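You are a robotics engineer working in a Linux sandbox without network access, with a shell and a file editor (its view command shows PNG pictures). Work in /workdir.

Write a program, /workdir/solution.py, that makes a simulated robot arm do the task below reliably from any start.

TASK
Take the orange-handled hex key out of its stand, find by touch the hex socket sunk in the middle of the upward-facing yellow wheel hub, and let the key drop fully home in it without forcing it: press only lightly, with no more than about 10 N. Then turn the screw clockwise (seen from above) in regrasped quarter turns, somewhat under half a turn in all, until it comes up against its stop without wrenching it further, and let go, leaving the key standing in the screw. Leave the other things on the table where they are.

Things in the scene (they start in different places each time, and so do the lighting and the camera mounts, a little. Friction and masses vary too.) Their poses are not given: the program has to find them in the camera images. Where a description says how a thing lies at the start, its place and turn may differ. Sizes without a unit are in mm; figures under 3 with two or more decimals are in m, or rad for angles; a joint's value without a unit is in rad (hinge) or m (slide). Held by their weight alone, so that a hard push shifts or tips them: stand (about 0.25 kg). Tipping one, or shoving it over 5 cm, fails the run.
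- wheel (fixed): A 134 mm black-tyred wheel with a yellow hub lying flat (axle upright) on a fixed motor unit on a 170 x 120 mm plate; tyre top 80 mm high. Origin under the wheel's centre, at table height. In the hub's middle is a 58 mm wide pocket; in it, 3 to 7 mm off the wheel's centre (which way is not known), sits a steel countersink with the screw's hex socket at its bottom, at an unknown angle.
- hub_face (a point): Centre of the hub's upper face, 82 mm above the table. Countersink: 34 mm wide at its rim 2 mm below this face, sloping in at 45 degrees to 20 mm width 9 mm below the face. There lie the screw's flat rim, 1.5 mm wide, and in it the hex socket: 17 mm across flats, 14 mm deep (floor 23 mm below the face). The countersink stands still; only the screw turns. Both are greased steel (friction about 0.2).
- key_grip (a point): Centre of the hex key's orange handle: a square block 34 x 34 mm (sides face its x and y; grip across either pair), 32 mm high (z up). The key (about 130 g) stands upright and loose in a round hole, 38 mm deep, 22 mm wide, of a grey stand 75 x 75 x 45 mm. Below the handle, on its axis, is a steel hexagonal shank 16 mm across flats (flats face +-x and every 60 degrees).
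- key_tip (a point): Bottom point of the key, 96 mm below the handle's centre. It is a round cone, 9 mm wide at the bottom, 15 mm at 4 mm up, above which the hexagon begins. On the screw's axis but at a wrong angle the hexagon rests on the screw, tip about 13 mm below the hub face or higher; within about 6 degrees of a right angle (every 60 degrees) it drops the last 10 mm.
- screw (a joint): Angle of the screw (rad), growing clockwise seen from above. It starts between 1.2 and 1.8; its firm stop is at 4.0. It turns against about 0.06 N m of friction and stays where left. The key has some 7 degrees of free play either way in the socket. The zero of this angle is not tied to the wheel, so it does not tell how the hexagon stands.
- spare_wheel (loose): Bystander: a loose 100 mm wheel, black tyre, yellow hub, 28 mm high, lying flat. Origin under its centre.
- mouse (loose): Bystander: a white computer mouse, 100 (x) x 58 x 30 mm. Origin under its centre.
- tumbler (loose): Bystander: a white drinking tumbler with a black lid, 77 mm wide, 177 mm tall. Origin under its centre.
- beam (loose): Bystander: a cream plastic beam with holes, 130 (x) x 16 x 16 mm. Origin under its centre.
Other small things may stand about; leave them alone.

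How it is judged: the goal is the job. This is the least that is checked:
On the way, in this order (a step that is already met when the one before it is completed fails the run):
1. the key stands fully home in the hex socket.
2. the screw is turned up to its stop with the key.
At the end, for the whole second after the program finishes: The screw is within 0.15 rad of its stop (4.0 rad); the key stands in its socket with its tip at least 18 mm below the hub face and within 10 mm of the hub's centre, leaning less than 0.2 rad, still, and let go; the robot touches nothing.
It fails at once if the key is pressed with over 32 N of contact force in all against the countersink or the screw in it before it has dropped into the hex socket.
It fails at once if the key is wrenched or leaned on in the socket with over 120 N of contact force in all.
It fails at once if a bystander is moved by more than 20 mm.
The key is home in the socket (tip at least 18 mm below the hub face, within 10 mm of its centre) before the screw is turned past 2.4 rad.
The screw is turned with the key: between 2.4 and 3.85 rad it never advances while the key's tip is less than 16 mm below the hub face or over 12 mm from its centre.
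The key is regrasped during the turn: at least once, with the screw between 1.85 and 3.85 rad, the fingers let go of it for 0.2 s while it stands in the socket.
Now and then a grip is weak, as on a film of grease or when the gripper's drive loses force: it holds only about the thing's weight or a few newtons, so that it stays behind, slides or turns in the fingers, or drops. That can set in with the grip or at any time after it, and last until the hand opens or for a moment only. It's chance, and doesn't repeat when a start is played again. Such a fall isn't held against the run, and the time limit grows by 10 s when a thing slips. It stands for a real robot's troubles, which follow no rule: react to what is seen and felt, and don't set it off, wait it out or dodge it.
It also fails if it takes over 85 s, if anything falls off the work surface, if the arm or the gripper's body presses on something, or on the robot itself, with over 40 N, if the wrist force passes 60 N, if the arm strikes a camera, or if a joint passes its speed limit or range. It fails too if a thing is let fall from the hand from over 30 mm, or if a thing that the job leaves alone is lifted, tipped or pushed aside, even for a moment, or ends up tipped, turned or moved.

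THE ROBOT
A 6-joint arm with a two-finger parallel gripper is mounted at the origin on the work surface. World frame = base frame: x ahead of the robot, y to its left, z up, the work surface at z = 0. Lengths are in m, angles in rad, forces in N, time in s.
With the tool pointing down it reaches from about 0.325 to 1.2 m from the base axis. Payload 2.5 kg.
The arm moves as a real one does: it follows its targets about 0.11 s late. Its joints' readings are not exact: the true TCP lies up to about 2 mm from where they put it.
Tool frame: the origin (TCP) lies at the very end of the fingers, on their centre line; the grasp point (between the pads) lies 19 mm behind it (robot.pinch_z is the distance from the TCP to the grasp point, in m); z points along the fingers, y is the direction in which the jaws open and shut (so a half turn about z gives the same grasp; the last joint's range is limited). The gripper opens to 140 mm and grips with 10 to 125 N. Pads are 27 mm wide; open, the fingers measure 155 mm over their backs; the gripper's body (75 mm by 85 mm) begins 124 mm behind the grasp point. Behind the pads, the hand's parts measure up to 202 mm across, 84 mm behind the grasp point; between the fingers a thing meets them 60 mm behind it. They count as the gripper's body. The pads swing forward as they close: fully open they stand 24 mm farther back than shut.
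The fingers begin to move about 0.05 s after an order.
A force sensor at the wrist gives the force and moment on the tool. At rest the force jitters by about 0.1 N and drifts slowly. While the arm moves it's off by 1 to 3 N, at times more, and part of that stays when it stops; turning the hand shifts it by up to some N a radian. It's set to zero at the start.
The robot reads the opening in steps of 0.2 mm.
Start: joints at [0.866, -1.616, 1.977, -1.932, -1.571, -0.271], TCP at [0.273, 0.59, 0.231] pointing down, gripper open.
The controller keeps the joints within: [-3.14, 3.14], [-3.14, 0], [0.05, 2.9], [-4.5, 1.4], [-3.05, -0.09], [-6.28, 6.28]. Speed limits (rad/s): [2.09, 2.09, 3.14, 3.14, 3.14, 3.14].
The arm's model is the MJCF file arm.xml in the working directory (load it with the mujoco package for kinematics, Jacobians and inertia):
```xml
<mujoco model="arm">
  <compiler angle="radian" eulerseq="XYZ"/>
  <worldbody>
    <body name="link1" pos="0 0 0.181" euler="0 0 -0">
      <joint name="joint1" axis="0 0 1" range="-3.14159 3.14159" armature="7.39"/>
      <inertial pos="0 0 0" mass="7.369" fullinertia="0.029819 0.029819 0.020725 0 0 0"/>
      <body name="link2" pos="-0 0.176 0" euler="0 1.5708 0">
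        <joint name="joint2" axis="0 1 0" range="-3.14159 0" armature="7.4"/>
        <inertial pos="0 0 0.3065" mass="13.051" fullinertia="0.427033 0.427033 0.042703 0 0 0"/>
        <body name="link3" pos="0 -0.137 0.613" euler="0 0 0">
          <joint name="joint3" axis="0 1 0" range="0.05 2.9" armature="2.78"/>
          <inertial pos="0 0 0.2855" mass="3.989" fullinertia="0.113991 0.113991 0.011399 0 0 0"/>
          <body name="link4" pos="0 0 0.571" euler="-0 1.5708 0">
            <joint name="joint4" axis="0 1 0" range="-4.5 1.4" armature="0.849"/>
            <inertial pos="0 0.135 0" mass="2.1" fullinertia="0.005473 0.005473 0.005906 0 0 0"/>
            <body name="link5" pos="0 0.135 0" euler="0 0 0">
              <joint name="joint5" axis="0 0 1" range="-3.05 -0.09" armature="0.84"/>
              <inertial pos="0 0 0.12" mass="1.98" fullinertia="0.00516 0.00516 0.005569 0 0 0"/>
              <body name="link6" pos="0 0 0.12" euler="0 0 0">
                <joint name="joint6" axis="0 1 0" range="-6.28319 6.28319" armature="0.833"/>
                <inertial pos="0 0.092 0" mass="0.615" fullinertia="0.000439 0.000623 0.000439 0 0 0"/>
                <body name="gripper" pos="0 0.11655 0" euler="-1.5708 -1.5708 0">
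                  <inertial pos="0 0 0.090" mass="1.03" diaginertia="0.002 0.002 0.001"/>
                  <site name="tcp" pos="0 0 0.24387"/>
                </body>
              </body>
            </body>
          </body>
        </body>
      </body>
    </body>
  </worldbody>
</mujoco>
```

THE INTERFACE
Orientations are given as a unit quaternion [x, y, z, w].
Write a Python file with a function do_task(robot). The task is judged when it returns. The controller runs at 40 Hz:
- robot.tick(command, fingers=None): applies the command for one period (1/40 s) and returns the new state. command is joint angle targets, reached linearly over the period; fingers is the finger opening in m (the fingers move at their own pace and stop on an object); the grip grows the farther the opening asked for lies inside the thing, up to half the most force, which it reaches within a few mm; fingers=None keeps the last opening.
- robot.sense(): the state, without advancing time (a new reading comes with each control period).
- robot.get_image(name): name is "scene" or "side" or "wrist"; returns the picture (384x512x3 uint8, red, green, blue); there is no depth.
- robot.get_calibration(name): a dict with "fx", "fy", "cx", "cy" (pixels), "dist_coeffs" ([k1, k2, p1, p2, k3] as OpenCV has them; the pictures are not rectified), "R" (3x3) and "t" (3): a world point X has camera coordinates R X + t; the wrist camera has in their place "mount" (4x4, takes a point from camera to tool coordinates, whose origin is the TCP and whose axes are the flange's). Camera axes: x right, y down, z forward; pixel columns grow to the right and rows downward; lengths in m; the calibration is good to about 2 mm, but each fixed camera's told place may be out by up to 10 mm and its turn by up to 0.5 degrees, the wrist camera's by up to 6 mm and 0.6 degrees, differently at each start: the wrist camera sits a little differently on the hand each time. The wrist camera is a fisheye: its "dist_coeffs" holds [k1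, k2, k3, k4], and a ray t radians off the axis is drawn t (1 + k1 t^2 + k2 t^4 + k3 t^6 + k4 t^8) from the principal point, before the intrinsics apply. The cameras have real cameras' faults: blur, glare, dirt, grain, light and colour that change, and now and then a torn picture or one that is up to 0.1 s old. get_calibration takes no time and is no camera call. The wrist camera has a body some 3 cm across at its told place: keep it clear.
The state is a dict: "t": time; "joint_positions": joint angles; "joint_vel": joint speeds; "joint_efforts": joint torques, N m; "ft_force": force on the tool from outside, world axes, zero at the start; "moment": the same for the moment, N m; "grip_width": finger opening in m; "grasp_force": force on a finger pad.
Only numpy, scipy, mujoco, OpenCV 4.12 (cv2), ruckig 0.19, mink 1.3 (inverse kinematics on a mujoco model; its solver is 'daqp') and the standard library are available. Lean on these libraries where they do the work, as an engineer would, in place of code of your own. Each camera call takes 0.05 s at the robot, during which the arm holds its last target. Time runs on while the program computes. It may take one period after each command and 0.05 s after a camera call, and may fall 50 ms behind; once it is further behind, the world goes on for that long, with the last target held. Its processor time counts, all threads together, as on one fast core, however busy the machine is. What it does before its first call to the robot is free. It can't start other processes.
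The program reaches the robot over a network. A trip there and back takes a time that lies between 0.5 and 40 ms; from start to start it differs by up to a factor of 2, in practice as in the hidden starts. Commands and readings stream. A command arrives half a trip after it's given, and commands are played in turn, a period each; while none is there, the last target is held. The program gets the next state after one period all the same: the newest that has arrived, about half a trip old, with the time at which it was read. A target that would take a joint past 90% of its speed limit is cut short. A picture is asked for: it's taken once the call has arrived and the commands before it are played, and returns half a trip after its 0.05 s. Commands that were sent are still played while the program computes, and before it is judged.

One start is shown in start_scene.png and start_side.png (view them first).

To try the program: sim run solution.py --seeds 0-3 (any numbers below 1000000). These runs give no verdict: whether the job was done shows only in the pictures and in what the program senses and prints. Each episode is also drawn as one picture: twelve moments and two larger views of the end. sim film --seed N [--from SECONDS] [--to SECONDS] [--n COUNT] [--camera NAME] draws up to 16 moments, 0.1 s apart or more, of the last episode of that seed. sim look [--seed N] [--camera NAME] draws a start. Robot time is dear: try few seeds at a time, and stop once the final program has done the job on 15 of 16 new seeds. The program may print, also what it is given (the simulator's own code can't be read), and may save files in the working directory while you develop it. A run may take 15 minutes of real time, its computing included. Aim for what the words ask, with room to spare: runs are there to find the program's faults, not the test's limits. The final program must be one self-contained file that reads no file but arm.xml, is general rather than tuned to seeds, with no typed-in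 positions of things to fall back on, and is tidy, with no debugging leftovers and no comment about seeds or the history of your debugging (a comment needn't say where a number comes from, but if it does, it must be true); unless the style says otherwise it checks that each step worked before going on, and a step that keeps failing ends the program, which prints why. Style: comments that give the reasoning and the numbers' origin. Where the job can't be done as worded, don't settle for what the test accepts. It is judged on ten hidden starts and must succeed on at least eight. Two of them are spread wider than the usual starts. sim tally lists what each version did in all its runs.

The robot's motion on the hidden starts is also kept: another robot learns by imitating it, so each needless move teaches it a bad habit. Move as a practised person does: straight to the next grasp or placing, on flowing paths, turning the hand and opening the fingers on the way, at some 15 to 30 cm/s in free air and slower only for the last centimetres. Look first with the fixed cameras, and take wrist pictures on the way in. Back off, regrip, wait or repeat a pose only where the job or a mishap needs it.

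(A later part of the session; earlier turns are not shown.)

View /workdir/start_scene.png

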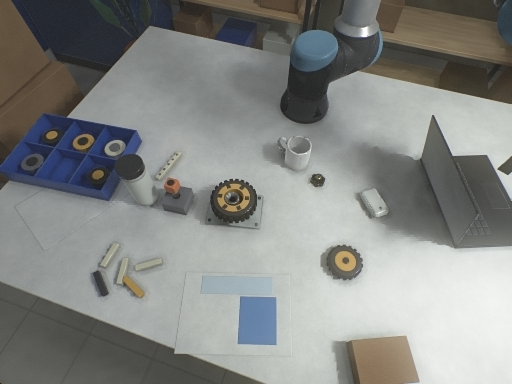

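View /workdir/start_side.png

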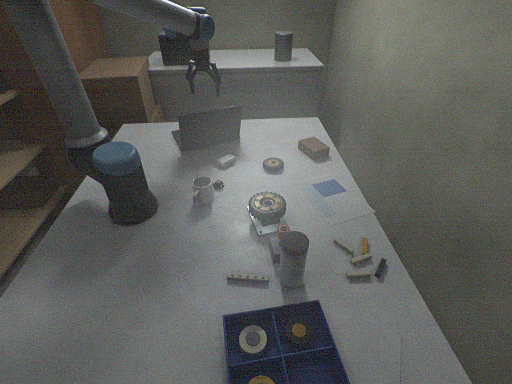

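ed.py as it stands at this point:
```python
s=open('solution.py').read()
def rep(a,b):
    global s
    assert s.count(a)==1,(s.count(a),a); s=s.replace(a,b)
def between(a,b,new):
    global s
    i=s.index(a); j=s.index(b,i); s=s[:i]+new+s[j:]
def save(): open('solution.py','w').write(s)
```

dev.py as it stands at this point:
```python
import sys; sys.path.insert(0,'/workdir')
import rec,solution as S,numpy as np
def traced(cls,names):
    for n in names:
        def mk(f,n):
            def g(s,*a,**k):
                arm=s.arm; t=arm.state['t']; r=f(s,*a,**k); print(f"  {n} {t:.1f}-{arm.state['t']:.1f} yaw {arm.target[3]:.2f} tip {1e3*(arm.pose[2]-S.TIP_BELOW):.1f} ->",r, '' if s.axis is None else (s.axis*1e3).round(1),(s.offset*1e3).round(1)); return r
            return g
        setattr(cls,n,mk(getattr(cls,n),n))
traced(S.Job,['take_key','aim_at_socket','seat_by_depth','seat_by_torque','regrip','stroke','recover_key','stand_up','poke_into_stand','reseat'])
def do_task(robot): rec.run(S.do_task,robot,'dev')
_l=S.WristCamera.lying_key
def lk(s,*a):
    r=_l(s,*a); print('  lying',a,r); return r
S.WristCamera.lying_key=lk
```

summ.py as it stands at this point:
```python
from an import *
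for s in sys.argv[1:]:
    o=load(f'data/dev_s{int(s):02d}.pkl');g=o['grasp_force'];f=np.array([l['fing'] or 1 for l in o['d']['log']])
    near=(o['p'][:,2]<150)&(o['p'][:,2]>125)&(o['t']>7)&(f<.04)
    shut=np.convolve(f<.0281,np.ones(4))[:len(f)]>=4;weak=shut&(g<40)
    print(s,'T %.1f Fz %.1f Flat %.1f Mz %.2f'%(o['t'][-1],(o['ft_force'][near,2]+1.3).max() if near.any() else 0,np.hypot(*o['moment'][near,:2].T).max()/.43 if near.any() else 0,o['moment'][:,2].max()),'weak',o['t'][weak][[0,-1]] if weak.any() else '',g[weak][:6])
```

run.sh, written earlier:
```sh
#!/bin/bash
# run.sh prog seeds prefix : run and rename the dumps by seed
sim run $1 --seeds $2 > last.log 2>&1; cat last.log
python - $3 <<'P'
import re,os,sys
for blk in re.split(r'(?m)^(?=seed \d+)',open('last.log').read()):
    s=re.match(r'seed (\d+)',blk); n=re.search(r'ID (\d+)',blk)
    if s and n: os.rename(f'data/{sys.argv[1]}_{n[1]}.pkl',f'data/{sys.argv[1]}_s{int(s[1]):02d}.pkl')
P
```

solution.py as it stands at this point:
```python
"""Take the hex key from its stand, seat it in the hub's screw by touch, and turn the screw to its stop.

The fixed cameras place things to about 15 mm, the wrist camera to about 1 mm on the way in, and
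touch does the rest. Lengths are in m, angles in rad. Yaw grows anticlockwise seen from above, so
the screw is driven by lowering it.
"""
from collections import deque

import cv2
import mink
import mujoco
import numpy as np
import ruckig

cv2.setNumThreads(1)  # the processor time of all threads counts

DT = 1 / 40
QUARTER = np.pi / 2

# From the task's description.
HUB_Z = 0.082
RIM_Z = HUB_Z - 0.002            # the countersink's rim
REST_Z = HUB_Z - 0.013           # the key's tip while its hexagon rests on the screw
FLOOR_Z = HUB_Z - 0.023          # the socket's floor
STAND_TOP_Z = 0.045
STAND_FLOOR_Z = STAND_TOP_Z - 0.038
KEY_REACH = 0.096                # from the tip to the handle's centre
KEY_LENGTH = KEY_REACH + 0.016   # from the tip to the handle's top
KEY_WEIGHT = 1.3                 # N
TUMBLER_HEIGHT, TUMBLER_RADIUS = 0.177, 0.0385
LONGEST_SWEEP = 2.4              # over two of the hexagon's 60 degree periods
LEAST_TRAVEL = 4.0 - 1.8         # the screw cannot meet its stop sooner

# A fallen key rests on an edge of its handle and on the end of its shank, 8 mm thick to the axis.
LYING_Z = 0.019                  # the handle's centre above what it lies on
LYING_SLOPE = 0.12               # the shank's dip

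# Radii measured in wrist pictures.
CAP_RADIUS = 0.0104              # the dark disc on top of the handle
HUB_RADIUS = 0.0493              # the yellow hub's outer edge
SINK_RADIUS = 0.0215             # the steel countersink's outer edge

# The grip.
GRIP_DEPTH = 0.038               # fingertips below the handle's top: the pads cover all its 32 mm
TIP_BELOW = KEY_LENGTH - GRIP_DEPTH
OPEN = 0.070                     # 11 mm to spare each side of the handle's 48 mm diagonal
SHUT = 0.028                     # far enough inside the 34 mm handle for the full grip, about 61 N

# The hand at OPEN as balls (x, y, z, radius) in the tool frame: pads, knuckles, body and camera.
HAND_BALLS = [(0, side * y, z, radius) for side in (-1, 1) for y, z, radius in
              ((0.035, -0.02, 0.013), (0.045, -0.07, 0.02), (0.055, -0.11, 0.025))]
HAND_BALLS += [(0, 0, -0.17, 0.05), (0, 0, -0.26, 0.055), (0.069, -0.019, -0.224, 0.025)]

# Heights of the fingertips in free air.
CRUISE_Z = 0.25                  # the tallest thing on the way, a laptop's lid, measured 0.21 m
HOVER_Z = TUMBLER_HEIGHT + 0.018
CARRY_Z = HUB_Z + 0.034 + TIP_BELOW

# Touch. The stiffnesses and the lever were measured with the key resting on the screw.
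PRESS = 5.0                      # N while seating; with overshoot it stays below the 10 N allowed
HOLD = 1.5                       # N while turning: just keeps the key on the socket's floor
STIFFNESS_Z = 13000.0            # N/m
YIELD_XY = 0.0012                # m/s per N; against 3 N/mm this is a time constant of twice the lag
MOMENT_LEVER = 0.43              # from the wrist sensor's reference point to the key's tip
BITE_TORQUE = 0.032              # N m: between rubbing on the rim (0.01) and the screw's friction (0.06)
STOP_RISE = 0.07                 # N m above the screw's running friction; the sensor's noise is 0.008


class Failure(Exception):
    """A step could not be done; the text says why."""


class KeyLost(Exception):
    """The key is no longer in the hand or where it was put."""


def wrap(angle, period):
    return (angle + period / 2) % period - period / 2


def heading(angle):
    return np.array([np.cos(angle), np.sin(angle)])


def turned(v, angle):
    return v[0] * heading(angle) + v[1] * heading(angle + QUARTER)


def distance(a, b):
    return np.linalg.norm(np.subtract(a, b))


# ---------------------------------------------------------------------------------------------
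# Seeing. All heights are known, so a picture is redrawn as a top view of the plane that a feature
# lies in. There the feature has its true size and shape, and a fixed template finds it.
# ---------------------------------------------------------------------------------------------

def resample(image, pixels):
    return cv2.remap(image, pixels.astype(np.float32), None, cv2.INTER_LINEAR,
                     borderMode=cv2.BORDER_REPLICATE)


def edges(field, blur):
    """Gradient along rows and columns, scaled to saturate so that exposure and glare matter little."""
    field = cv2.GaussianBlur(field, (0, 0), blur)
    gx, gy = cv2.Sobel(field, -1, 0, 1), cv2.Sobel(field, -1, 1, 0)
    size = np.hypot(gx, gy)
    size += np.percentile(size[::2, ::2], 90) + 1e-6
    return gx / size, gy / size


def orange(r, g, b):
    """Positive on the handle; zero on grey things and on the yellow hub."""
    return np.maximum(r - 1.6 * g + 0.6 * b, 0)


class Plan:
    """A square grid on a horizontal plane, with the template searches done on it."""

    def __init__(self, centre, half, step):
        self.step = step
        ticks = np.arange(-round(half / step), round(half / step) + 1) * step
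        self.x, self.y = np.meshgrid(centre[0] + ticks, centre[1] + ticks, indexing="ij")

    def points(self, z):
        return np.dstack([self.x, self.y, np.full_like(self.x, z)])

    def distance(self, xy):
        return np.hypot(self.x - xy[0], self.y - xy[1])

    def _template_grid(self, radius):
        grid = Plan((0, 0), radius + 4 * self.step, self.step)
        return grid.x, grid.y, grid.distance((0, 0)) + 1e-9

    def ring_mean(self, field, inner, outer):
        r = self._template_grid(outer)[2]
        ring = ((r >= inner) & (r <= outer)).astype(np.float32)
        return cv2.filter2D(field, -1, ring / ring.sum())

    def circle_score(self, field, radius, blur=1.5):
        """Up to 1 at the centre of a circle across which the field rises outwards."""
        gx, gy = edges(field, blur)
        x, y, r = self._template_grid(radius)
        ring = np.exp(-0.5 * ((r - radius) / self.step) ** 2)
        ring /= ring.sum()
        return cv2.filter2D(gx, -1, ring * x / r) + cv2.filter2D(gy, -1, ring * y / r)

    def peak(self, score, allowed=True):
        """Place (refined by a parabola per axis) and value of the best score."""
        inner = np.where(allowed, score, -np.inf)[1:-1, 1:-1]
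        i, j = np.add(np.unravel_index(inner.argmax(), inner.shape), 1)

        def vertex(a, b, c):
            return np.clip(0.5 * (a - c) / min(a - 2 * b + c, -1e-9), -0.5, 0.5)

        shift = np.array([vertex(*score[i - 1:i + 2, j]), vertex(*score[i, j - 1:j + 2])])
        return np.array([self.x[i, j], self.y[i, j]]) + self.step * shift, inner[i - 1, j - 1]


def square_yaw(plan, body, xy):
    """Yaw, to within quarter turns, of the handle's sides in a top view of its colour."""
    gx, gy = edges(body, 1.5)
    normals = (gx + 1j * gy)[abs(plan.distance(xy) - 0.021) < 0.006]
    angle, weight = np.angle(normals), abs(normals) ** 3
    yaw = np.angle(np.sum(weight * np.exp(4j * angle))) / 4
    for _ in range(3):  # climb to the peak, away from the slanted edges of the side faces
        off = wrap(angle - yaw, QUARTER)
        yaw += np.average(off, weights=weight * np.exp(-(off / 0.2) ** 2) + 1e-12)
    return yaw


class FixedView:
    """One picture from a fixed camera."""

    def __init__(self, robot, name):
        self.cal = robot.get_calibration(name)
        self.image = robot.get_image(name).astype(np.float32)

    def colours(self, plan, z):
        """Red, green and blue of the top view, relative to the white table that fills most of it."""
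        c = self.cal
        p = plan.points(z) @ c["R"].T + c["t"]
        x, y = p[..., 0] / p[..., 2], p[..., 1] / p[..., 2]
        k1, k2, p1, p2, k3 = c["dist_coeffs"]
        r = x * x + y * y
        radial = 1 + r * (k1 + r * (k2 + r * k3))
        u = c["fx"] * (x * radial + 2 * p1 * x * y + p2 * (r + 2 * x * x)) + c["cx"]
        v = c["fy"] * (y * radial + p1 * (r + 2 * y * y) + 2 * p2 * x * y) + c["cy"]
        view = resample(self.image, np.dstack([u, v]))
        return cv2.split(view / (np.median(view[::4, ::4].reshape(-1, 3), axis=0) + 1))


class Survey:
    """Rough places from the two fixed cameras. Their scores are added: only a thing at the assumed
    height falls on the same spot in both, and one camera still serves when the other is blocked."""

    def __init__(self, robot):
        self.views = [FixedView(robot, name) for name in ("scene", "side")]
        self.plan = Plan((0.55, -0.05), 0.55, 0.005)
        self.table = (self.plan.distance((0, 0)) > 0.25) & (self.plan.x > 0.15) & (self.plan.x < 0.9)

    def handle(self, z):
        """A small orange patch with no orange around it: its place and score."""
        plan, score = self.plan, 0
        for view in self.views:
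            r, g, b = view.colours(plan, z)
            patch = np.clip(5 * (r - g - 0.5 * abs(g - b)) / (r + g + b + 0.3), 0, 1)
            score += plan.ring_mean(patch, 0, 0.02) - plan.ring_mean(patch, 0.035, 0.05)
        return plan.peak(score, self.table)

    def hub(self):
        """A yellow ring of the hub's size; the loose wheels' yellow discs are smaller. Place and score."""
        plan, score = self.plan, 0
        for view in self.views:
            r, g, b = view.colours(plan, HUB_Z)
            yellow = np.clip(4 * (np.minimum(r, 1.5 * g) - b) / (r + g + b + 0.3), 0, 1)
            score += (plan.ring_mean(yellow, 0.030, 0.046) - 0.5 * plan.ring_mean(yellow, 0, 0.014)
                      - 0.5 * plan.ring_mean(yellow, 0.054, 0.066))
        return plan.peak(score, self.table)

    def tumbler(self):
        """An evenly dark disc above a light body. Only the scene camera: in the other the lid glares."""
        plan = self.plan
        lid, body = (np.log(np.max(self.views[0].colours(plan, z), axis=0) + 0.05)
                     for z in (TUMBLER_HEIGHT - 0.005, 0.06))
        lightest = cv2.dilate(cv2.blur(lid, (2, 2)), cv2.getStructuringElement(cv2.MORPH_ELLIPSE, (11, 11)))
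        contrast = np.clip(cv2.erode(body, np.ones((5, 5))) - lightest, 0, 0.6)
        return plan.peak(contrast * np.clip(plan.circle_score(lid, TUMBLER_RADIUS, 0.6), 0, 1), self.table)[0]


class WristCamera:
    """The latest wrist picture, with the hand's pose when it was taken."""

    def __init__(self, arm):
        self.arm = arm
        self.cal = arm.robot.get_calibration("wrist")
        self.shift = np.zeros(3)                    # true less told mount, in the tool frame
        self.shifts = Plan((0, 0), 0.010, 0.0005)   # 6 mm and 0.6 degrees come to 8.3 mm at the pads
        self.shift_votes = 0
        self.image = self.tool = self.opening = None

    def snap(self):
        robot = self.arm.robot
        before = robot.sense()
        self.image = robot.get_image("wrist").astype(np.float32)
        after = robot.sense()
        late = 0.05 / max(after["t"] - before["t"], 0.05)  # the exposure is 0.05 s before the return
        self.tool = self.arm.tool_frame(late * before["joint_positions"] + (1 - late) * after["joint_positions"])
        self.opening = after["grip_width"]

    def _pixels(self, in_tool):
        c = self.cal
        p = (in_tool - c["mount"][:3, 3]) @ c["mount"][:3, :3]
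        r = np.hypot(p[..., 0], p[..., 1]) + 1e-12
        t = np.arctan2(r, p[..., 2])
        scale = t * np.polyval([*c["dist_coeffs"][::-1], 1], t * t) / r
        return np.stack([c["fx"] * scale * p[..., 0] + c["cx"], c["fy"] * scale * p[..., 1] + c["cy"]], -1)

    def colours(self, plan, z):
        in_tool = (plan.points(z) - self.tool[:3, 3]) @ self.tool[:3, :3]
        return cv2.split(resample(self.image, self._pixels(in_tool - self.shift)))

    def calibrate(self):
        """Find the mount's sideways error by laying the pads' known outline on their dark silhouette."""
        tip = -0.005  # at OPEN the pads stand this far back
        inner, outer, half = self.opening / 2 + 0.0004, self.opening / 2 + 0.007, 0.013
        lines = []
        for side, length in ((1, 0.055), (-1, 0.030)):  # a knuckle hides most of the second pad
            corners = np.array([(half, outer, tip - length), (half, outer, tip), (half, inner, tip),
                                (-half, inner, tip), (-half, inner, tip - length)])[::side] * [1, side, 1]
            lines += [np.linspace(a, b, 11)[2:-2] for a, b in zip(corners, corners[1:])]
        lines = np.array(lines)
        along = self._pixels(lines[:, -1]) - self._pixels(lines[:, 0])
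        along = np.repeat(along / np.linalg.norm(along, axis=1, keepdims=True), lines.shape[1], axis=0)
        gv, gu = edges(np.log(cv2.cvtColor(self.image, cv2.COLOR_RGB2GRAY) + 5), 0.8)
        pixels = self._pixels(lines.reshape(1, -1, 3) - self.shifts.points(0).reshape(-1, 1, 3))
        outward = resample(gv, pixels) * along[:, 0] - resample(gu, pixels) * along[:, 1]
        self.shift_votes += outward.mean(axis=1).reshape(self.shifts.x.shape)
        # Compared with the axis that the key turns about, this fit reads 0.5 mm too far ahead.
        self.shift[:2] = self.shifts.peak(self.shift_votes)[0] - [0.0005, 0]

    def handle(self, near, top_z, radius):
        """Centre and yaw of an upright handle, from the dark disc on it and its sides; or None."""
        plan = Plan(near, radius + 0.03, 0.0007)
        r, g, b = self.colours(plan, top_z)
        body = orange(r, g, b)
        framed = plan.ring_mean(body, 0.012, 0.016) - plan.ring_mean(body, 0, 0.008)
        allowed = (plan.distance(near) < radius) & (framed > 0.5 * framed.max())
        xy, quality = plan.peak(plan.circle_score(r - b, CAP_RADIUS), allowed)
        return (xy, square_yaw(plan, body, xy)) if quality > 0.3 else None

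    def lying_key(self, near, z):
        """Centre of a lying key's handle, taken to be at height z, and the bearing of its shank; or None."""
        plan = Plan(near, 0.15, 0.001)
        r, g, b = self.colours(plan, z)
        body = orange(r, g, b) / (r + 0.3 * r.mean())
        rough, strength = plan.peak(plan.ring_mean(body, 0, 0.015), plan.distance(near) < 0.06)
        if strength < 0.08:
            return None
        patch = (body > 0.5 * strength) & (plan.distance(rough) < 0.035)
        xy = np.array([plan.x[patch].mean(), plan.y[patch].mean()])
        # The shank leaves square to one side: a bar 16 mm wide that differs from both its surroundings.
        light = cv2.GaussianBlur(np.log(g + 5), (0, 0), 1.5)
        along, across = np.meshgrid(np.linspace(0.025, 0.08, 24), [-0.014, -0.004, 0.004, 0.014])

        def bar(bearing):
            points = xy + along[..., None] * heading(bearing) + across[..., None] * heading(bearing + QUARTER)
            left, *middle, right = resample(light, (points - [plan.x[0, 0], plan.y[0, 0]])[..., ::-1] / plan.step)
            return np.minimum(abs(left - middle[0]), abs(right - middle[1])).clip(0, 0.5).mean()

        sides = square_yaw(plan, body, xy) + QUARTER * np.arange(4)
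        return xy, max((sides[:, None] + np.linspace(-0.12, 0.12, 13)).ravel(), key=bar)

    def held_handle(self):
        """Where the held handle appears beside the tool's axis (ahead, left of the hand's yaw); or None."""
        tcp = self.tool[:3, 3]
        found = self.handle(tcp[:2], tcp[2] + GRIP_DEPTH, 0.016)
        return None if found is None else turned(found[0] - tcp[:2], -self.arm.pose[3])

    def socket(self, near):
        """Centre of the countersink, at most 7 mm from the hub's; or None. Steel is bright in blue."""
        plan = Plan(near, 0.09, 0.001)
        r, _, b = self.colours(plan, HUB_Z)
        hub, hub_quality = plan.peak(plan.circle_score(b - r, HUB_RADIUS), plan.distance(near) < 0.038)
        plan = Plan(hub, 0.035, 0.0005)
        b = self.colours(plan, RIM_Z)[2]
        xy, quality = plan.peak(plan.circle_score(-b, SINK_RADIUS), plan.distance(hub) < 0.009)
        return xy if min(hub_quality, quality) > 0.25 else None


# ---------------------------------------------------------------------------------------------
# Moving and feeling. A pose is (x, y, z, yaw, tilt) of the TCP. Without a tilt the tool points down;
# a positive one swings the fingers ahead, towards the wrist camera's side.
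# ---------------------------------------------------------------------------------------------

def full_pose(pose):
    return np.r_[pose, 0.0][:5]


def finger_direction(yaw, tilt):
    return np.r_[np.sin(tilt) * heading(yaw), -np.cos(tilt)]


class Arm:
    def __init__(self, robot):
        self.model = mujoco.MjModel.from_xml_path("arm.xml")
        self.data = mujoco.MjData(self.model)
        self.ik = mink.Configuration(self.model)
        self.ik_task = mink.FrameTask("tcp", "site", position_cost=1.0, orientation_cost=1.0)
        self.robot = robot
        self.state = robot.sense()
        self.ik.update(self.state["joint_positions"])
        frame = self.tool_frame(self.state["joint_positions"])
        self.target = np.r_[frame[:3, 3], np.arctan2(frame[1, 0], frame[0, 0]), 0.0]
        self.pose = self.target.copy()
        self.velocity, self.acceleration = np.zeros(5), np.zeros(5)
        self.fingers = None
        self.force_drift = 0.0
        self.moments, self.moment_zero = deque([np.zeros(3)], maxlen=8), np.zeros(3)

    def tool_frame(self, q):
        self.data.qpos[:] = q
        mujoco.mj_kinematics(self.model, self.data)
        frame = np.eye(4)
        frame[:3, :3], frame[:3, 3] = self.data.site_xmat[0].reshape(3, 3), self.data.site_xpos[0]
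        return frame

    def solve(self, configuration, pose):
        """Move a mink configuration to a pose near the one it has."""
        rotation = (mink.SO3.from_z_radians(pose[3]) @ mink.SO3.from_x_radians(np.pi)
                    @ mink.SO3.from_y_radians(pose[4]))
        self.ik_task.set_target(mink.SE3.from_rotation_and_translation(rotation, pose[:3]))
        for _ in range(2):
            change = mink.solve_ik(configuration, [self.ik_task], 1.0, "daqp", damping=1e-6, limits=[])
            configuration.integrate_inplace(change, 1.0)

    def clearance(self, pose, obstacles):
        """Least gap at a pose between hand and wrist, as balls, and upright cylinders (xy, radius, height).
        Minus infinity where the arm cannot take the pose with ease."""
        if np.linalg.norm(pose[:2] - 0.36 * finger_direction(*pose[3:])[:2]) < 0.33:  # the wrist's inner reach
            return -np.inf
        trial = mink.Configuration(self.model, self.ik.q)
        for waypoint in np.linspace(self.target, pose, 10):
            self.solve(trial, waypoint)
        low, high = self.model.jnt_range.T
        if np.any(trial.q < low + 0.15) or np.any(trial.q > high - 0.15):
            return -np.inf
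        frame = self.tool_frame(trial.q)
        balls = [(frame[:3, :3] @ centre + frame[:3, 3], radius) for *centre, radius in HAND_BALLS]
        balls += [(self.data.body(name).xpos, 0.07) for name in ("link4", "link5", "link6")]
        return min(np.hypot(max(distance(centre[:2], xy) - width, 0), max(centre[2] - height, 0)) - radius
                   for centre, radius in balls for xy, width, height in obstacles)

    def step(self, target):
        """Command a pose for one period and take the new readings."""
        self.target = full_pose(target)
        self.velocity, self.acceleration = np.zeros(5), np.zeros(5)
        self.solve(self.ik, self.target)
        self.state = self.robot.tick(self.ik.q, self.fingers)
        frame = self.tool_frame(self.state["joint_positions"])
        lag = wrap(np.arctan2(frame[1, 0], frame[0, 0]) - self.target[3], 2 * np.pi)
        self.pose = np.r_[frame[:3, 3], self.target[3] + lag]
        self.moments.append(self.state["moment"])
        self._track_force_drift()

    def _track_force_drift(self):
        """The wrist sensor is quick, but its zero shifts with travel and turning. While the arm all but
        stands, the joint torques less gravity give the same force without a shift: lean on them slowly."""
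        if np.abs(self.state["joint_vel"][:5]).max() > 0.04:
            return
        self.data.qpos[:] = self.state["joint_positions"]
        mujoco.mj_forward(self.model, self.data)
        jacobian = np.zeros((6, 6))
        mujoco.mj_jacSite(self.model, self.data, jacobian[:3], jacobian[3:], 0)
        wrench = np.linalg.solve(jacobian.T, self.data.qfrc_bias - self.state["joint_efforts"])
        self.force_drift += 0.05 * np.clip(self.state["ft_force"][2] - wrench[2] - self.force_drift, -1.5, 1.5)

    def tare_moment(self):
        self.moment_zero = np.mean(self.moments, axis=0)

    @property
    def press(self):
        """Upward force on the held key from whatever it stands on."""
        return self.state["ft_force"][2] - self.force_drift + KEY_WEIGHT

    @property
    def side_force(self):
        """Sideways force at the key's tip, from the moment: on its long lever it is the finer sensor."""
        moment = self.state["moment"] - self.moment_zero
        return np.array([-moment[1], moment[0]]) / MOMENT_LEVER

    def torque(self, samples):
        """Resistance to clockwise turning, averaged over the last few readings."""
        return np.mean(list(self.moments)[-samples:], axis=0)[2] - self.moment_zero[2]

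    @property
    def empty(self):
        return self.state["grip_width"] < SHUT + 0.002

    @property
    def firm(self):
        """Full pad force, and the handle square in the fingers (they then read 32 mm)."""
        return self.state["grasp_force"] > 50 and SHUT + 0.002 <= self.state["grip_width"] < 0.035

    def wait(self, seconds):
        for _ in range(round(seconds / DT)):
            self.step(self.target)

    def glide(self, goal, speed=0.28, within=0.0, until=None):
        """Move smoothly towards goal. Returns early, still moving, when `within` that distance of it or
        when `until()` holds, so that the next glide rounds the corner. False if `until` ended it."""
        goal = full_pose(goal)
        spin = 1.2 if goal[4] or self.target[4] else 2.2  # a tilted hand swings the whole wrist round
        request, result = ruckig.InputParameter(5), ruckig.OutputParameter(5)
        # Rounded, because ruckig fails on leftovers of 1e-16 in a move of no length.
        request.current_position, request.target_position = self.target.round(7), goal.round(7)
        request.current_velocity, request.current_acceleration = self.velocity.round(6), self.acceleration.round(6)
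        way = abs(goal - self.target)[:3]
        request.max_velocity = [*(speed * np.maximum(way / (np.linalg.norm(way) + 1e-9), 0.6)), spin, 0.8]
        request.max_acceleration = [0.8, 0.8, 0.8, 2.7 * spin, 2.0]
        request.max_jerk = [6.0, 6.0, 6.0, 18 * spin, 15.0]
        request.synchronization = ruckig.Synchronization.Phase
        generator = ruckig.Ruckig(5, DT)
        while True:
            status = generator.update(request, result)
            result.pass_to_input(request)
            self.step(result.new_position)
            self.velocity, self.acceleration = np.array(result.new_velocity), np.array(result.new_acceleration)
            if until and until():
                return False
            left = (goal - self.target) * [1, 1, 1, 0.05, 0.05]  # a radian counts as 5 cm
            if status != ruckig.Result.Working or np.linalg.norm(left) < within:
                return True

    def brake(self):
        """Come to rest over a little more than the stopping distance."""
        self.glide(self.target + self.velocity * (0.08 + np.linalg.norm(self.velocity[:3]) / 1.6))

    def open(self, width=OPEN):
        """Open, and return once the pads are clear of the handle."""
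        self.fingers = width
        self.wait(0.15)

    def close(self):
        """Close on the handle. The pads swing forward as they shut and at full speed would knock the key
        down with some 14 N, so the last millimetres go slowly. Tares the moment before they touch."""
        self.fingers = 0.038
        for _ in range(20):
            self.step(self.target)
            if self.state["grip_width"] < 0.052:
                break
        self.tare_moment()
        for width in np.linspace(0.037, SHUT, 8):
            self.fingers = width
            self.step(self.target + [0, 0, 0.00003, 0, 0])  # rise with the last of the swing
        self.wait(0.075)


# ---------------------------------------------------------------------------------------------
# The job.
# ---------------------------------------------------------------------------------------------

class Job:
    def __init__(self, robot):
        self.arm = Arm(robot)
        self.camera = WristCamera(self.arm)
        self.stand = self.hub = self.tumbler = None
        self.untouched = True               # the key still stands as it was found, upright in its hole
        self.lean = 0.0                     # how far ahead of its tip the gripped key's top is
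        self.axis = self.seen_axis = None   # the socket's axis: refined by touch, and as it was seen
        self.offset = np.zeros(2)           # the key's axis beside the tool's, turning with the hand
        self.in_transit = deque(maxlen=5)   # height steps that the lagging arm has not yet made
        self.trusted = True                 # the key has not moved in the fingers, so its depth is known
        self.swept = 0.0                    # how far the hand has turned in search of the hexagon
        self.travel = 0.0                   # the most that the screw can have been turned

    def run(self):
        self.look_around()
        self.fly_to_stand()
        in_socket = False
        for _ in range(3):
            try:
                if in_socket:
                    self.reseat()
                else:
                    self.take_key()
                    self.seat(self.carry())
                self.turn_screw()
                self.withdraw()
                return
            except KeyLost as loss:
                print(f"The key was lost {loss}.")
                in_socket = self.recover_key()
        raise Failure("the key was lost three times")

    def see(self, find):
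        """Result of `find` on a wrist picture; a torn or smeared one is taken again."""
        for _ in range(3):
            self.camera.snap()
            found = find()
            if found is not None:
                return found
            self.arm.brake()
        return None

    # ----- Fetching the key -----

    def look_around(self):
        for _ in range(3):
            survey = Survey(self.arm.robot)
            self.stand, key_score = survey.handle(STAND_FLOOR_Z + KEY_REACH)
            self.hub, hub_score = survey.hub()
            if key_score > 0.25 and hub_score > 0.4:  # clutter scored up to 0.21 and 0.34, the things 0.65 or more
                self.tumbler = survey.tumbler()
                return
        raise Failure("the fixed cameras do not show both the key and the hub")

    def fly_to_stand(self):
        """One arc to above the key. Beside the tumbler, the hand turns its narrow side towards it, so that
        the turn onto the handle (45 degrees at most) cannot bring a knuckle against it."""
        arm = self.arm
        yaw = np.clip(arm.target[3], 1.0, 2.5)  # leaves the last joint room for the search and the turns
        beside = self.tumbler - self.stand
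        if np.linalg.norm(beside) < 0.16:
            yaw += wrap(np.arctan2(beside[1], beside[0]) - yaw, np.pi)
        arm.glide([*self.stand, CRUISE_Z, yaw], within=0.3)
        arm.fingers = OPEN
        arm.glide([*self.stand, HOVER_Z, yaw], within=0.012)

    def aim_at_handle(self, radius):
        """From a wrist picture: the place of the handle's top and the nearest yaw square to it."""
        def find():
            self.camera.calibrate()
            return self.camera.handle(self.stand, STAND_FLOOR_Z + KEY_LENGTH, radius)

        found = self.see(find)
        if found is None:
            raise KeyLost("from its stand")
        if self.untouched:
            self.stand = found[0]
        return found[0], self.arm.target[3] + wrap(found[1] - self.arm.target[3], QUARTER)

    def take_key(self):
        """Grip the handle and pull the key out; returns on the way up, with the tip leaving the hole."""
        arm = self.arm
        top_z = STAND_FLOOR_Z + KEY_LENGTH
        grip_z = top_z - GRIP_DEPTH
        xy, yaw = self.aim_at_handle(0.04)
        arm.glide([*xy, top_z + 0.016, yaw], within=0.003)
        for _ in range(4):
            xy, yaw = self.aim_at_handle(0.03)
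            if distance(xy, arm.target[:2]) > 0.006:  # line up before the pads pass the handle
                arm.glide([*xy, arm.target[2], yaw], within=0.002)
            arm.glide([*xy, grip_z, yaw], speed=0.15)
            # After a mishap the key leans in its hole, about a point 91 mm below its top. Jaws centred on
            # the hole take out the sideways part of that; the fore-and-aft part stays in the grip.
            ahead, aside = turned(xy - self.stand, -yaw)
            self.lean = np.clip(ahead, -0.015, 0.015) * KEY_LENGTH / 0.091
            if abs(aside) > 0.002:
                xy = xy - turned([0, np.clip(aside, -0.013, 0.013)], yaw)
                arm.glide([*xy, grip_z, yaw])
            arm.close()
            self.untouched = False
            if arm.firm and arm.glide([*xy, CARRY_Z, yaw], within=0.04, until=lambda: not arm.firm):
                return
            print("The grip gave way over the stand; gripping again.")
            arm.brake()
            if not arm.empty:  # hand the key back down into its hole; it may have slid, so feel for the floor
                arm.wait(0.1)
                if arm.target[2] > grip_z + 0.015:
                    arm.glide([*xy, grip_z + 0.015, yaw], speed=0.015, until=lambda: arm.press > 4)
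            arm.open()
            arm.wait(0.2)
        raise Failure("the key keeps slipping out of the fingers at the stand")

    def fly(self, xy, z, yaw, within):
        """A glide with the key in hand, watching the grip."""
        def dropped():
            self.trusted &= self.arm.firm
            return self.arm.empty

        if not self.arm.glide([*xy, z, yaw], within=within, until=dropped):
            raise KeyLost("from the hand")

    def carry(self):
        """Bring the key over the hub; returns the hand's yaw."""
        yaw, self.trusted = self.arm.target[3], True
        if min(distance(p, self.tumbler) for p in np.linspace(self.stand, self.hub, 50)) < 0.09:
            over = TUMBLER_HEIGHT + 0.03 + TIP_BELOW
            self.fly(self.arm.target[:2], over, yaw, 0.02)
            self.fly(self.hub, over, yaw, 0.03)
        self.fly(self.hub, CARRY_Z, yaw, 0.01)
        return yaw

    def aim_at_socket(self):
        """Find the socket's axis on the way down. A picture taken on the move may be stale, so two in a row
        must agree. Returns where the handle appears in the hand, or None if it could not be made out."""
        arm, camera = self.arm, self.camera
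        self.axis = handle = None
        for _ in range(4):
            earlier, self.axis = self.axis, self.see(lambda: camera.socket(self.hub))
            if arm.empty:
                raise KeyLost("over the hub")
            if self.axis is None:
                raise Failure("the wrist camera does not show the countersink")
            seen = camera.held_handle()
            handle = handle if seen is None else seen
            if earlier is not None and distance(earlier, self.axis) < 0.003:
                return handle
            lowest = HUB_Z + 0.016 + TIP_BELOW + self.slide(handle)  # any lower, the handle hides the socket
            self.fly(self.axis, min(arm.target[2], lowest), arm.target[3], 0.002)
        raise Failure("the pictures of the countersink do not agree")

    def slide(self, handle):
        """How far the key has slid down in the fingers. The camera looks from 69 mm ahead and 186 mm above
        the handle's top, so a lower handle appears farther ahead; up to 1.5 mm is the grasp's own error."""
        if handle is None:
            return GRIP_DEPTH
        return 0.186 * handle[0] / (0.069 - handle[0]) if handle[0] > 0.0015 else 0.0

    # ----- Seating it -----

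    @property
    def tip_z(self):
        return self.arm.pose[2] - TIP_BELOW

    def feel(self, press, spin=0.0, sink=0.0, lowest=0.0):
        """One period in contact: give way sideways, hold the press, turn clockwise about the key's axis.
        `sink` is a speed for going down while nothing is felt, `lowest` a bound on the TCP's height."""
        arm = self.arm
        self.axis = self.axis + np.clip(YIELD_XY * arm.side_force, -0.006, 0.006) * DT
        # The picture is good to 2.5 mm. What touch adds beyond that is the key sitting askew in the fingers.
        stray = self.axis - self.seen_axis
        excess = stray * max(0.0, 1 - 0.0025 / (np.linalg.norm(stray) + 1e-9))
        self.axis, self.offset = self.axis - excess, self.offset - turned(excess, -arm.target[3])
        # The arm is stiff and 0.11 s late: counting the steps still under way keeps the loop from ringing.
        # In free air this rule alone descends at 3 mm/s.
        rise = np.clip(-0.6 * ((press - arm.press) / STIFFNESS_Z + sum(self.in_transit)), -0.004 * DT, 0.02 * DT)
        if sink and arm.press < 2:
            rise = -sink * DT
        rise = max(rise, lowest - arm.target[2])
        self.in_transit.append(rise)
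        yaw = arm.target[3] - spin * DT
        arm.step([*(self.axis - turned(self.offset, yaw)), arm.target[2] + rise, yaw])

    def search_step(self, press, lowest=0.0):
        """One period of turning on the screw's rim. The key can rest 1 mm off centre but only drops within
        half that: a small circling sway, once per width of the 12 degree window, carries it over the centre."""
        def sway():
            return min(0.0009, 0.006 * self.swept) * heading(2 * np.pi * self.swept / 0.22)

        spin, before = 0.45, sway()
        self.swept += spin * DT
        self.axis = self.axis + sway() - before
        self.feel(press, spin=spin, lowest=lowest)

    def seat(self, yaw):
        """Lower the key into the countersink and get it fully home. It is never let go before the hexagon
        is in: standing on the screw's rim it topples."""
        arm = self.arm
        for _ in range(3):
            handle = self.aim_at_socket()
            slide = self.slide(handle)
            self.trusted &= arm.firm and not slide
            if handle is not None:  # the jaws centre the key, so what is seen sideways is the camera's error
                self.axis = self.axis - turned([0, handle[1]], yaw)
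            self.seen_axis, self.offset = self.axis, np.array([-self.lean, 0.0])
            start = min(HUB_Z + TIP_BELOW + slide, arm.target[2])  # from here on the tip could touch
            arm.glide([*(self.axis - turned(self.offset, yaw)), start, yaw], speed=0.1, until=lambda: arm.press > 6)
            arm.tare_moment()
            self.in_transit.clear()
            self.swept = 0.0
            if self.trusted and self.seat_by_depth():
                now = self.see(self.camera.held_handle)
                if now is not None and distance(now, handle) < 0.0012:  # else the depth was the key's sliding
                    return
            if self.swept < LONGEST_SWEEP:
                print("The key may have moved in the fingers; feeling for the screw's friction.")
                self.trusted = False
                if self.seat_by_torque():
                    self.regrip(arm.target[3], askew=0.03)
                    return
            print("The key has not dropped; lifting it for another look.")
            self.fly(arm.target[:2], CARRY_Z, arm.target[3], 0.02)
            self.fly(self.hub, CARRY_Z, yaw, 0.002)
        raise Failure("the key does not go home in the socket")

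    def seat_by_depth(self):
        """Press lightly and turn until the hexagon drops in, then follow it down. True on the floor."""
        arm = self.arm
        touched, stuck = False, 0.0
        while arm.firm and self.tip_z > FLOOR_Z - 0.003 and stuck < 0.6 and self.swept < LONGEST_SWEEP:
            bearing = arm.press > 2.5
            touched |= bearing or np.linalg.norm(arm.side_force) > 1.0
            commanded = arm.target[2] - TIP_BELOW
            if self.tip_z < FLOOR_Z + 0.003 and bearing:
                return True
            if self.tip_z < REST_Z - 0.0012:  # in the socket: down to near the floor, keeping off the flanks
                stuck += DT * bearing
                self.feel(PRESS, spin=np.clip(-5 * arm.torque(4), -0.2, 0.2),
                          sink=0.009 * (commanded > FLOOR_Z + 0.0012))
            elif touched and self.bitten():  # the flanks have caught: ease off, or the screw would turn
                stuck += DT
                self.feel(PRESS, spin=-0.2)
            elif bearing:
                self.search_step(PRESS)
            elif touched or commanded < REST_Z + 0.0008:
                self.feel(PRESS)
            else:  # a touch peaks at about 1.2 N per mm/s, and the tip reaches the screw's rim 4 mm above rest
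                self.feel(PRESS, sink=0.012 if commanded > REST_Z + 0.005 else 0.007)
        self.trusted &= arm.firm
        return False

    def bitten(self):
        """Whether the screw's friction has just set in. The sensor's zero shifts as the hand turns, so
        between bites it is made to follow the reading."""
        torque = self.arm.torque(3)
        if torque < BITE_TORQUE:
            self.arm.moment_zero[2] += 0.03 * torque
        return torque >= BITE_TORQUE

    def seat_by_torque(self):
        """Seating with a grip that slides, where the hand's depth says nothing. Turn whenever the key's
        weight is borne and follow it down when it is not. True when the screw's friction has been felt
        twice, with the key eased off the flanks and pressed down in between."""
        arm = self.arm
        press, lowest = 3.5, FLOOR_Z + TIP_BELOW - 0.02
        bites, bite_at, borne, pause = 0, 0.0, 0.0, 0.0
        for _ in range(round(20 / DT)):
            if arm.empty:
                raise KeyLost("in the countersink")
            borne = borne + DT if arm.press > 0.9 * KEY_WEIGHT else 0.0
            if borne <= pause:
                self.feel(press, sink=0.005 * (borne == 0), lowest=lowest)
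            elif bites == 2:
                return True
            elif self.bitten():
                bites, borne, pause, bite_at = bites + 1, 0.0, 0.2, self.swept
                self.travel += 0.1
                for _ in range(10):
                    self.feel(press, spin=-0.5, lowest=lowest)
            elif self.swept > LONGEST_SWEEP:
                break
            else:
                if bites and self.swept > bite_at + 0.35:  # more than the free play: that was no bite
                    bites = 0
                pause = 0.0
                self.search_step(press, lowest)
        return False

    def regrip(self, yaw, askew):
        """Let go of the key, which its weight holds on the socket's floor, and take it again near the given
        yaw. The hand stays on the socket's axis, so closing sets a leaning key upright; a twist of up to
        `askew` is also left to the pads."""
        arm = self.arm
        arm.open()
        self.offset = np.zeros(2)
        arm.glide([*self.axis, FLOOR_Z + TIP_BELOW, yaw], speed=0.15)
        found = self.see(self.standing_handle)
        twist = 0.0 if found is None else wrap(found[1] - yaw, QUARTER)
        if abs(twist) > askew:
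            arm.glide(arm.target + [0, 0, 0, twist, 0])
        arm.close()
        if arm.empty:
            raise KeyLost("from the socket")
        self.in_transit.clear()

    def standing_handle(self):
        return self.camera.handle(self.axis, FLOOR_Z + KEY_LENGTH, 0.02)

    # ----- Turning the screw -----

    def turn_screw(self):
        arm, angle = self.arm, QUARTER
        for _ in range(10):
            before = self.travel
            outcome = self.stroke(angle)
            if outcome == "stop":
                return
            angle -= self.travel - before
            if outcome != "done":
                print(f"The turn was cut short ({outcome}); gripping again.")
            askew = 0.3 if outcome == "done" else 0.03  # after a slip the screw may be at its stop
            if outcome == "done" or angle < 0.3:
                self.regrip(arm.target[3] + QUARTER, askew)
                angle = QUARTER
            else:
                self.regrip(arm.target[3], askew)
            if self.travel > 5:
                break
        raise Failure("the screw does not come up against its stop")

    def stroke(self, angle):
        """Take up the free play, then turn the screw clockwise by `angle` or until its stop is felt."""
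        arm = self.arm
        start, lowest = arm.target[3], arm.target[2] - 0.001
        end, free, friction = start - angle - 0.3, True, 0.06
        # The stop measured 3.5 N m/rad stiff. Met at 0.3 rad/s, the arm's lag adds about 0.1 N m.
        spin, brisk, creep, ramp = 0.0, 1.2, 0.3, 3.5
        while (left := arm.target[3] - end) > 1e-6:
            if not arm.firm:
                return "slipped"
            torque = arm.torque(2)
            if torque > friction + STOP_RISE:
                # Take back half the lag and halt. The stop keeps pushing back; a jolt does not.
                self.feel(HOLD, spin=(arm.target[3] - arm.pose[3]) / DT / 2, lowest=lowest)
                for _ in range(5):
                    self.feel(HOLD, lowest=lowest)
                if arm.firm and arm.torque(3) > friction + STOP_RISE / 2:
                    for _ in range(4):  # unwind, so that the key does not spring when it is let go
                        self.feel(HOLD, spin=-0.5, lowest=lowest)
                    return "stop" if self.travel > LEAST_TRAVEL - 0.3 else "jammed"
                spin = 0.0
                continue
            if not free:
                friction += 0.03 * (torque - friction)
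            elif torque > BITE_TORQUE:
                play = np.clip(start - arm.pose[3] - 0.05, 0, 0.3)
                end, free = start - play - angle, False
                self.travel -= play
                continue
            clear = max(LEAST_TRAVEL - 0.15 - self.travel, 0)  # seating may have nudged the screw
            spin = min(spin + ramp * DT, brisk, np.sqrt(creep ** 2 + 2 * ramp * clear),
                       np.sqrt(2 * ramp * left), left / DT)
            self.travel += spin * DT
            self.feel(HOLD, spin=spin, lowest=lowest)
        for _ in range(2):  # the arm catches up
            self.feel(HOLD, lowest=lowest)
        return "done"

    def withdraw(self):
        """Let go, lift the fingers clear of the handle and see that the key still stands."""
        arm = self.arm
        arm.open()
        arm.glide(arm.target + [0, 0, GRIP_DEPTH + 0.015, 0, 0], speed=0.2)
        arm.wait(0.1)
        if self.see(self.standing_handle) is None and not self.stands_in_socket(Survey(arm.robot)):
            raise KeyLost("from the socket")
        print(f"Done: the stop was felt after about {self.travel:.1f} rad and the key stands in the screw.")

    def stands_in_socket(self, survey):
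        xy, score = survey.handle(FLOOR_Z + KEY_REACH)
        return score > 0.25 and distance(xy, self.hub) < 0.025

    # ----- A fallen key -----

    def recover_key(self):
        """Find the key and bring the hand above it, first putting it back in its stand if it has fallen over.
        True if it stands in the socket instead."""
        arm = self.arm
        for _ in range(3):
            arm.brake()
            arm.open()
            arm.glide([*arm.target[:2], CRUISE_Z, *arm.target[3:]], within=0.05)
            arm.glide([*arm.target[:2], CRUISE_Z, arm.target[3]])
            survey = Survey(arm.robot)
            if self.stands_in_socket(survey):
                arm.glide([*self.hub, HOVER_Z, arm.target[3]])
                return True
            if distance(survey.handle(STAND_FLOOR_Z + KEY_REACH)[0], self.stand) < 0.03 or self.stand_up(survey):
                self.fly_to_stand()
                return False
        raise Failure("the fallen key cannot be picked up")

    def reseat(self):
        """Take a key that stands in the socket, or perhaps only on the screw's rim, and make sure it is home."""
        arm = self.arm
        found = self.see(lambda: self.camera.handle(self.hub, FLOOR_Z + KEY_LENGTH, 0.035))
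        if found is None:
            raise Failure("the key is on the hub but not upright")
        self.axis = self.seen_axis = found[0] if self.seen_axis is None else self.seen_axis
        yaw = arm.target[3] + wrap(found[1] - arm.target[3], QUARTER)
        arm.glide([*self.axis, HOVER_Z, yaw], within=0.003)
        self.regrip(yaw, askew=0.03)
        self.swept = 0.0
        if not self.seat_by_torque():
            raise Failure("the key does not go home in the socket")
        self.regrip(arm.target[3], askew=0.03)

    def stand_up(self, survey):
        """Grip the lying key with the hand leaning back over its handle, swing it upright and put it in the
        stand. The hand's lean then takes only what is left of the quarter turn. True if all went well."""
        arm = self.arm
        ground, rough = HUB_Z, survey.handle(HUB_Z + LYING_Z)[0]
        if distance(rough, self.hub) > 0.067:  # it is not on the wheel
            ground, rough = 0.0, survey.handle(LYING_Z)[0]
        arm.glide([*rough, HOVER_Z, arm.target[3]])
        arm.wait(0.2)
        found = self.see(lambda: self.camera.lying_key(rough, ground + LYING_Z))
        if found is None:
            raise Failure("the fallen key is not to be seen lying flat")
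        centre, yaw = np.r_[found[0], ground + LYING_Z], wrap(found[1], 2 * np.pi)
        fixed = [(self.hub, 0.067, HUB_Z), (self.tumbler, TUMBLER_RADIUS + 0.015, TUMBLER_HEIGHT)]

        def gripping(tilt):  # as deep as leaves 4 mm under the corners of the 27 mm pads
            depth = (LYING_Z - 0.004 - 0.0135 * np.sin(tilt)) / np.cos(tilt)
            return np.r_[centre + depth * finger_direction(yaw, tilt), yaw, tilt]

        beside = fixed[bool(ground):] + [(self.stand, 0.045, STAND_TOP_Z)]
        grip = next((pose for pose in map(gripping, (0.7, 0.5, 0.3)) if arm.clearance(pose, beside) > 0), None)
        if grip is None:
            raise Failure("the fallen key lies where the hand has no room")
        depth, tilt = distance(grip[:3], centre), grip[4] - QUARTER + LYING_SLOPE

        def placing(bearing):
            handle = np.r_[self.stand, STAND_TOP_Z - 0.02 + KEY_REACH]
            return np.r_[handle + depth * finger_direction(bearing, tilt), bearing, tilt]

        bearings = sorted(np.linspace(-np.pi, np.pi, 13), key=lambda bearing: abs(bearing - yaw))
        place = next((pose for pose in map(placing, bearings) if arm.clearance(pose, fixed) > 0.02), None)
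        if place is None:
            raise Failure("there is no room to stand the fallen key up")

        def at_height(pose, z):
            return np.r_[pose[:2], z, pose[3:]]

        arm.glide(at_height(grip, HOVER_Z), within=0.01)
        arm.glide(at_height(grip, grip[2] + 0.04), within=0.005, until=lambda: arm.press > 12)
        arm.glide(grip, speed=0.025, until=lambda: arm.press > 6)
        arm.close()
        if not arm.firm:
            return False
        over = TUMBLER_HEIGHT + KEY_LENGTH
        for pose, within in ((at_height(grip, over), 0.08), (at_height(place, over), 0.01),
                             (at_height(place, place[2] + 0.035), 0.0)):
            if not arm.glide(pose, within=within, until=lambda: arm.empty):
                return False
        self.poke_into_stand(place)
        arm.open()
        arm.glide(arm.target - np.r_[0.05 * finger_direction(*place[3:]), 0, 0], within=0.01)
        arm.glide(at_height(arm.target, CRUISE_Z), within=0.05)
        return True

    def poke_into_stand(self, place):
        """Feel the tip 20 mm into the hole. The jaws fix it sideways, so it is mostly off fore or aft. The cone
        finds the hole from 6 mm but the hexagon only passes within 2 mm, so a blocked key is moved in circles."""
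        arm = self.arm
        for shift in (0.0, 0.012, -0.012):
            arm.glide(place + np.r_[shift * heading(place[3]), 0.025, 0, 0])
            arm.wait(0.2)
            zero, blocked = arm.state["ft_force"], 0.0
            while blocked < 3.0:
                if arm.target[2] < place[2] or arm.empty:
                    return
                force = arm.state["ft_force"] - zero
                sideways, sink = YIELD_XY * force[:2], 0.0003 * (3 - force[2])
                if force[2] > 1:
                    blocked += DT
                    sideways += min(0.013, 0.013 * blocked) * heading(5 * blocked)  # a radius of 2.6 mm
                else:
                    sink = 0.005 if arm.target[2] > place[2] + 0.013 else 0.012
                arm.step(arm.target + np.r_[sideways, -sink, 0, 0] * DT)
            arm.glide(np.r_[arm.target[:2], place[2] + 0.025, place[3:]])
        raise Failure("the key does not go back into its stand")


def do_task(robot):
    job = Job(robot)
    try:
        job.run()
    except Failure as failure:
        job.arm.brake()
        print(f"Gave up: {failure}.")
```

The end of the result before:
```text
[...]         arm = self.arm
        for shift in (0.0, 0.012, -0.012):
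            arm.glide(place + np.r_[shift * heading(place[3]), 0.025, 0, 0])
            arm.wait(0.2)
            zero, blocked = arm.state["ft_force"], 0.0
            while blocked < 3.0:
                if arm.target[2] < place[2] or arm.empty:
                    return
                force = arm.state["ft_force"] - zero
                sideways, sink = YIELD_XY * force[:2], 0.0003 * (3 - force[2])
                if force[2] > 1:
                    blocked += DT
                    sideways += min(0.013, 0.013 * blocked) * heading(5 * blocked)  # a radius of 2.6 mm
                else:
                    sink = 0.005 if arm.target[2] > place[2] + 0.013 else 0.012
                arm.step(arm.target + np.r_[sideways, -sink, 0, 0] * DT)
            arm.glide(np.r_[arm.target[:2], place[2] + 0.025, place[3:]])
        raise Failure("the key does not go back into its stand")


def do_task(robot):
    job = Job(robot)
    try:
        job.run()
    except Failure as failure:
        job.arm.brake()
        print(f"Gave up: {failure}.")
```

```bash
cd /workdir; python - <<'E'
from ed import *
between('''            print("The grip gave way over''','''        raise Failure("the key keeps slipping''','''            print("The grip gave way over the stand; gripping again.")
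            self.hand_back(xy, grip_z + 0.015, yaw)
''')
rep('''    def fly(self''','''    def hand_back(self, xy, z, yaw):
        """Lower a slipping key into its hole and let go. A weak grip cannot press hard, but one that has come
        back may hold the key lower than before, and must feel for the hole's floor slowly."""
        arm = self.arm
        arm.brake()
        if not arm.empty and arm.target[2] > z:
            arm.glide([*xy, z, yaw], speed=0.06, until=lambda: arm.empty or arm.firm)
            arm.glide([*xy, z, yaw], speed=0.015, until=lambda: arm.empty or arm.press > 5)
        arm.open()
        arm.wait(0.2)  # the key settles

    def fly(self''')
rep('''    def open(self, width=OPEN):
        """Open, and return once the pads are clear of the handle."""
        self.fingers = width''','''    def open(self):
        """Open, and return once the pads are clear of the handle."""
        self.fingers = OPEN''')
rep("0.4:  # clutter scored up to 0.21 and 0.34, the things 0.65 or more","0.4:  # between what clutter scores and the things' 0.6 and more")
rep("a time constant of twice the lag","a time constant of over twice the lag")
rep("descends at 3 mm/s","descends at about 2 mm/s")
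rep("# A fallen key rests on an edge of its handle and on the end of its shank, 8 mm thick to the axis.","# A fallen key rests on an edge of its handle and on its shank's end, 17 and 8 mm from its axis.")
rep("        beside = fixed[bool(ground):] + [(self.stand, 0.045, STAND_TOP_Z)]","        beside = (fixed[1:] if ground else fixed) + [(self.stand, 0.045, STAND_TOP_Z)]")
rep('''        self.trusted &= arm.firm
        return False''','''        return False''')
rep('''            if self.swept < LONGEST_SWEEP:
                print''','''            if self.swept < LONGEST_SWEEP:
                print''')
save()
E
cat > devmisc.py <<'E'
# development only: a false "weak" reading late in the lift, and a false loss after seating
import sys; sys.path.insert(0,'/workdir')
import dev,rec,solution as S,numpy as np
st=dict(lost=False,weak=0)
_s=S.Job.seat
def seat(s,y):
    _s(s,y)
    if not st['lost']: st['lost']=True; raise S.KeyLost('(test)')
S.Job.seat=seat
_f=S.Arm.firm.fget
def firm(a):
    if st['weak']==0 and _f(a) and a.target[2]>.135: st['weak']=1
    if st['weak']==1 and a.fingers>.05: st['weak']=2
    return _f(a) and st['weak']!=1
S.Arm.firm=property(firm)
def do_task(robot): rec.run(S.do_task,robot,'dev')
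E
./run.sh devmisc.py 17-18 dev | grep -v drawn; python summ.py 17 18; awk 'length>120' solution.py; python -m pyflakes solution.py 2>&1 | head
```

```text
seed 17: ran (13.61 s, 0.05 s of it while the program computed)
  peaks (forces smoothed over 0.04 s; joint_speed as a share of its limit): {'wrist_N': 3.54, 'joint_speed': 0.4}
  printed:
    The grip gave way over the stand; gripping again.
    The grip gave way over the stand; gripping again.
    The grip gave way over the stand; gripping again.
    The grip gave way over the stand; gripping again.
    Gave up: the key keeps slipping out of the fingers at the stand.
    ID 1488979
seed 18: ran (19.23 s)
  peaks (forces smoothed over 0.04 s; joint_speed as a share of its limit): {'wrist_N': 3.53, 'joint_speed': 0.51}
  printed:
    The grip gave way over the stand; gripping again.
    The grip gave way over the stand; gripping again.
    The grip gave way over the stand; gripping again.
    The grip gave way over the stand; gripping again.
    Gave up: the key keeps slipping out of the fingers at the stand.
    ID 1859602
2 run
17 T 12.3 Fz 0.7 Flat 0.1 Mz 0.04 weak  []
18 T 17.9 Fz 1.3 Flat 0.1 Mz 0.04 weak [ 10.11  12.11] [ 39.42  38.89  38.70  38.62  38.59  38.58]
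```

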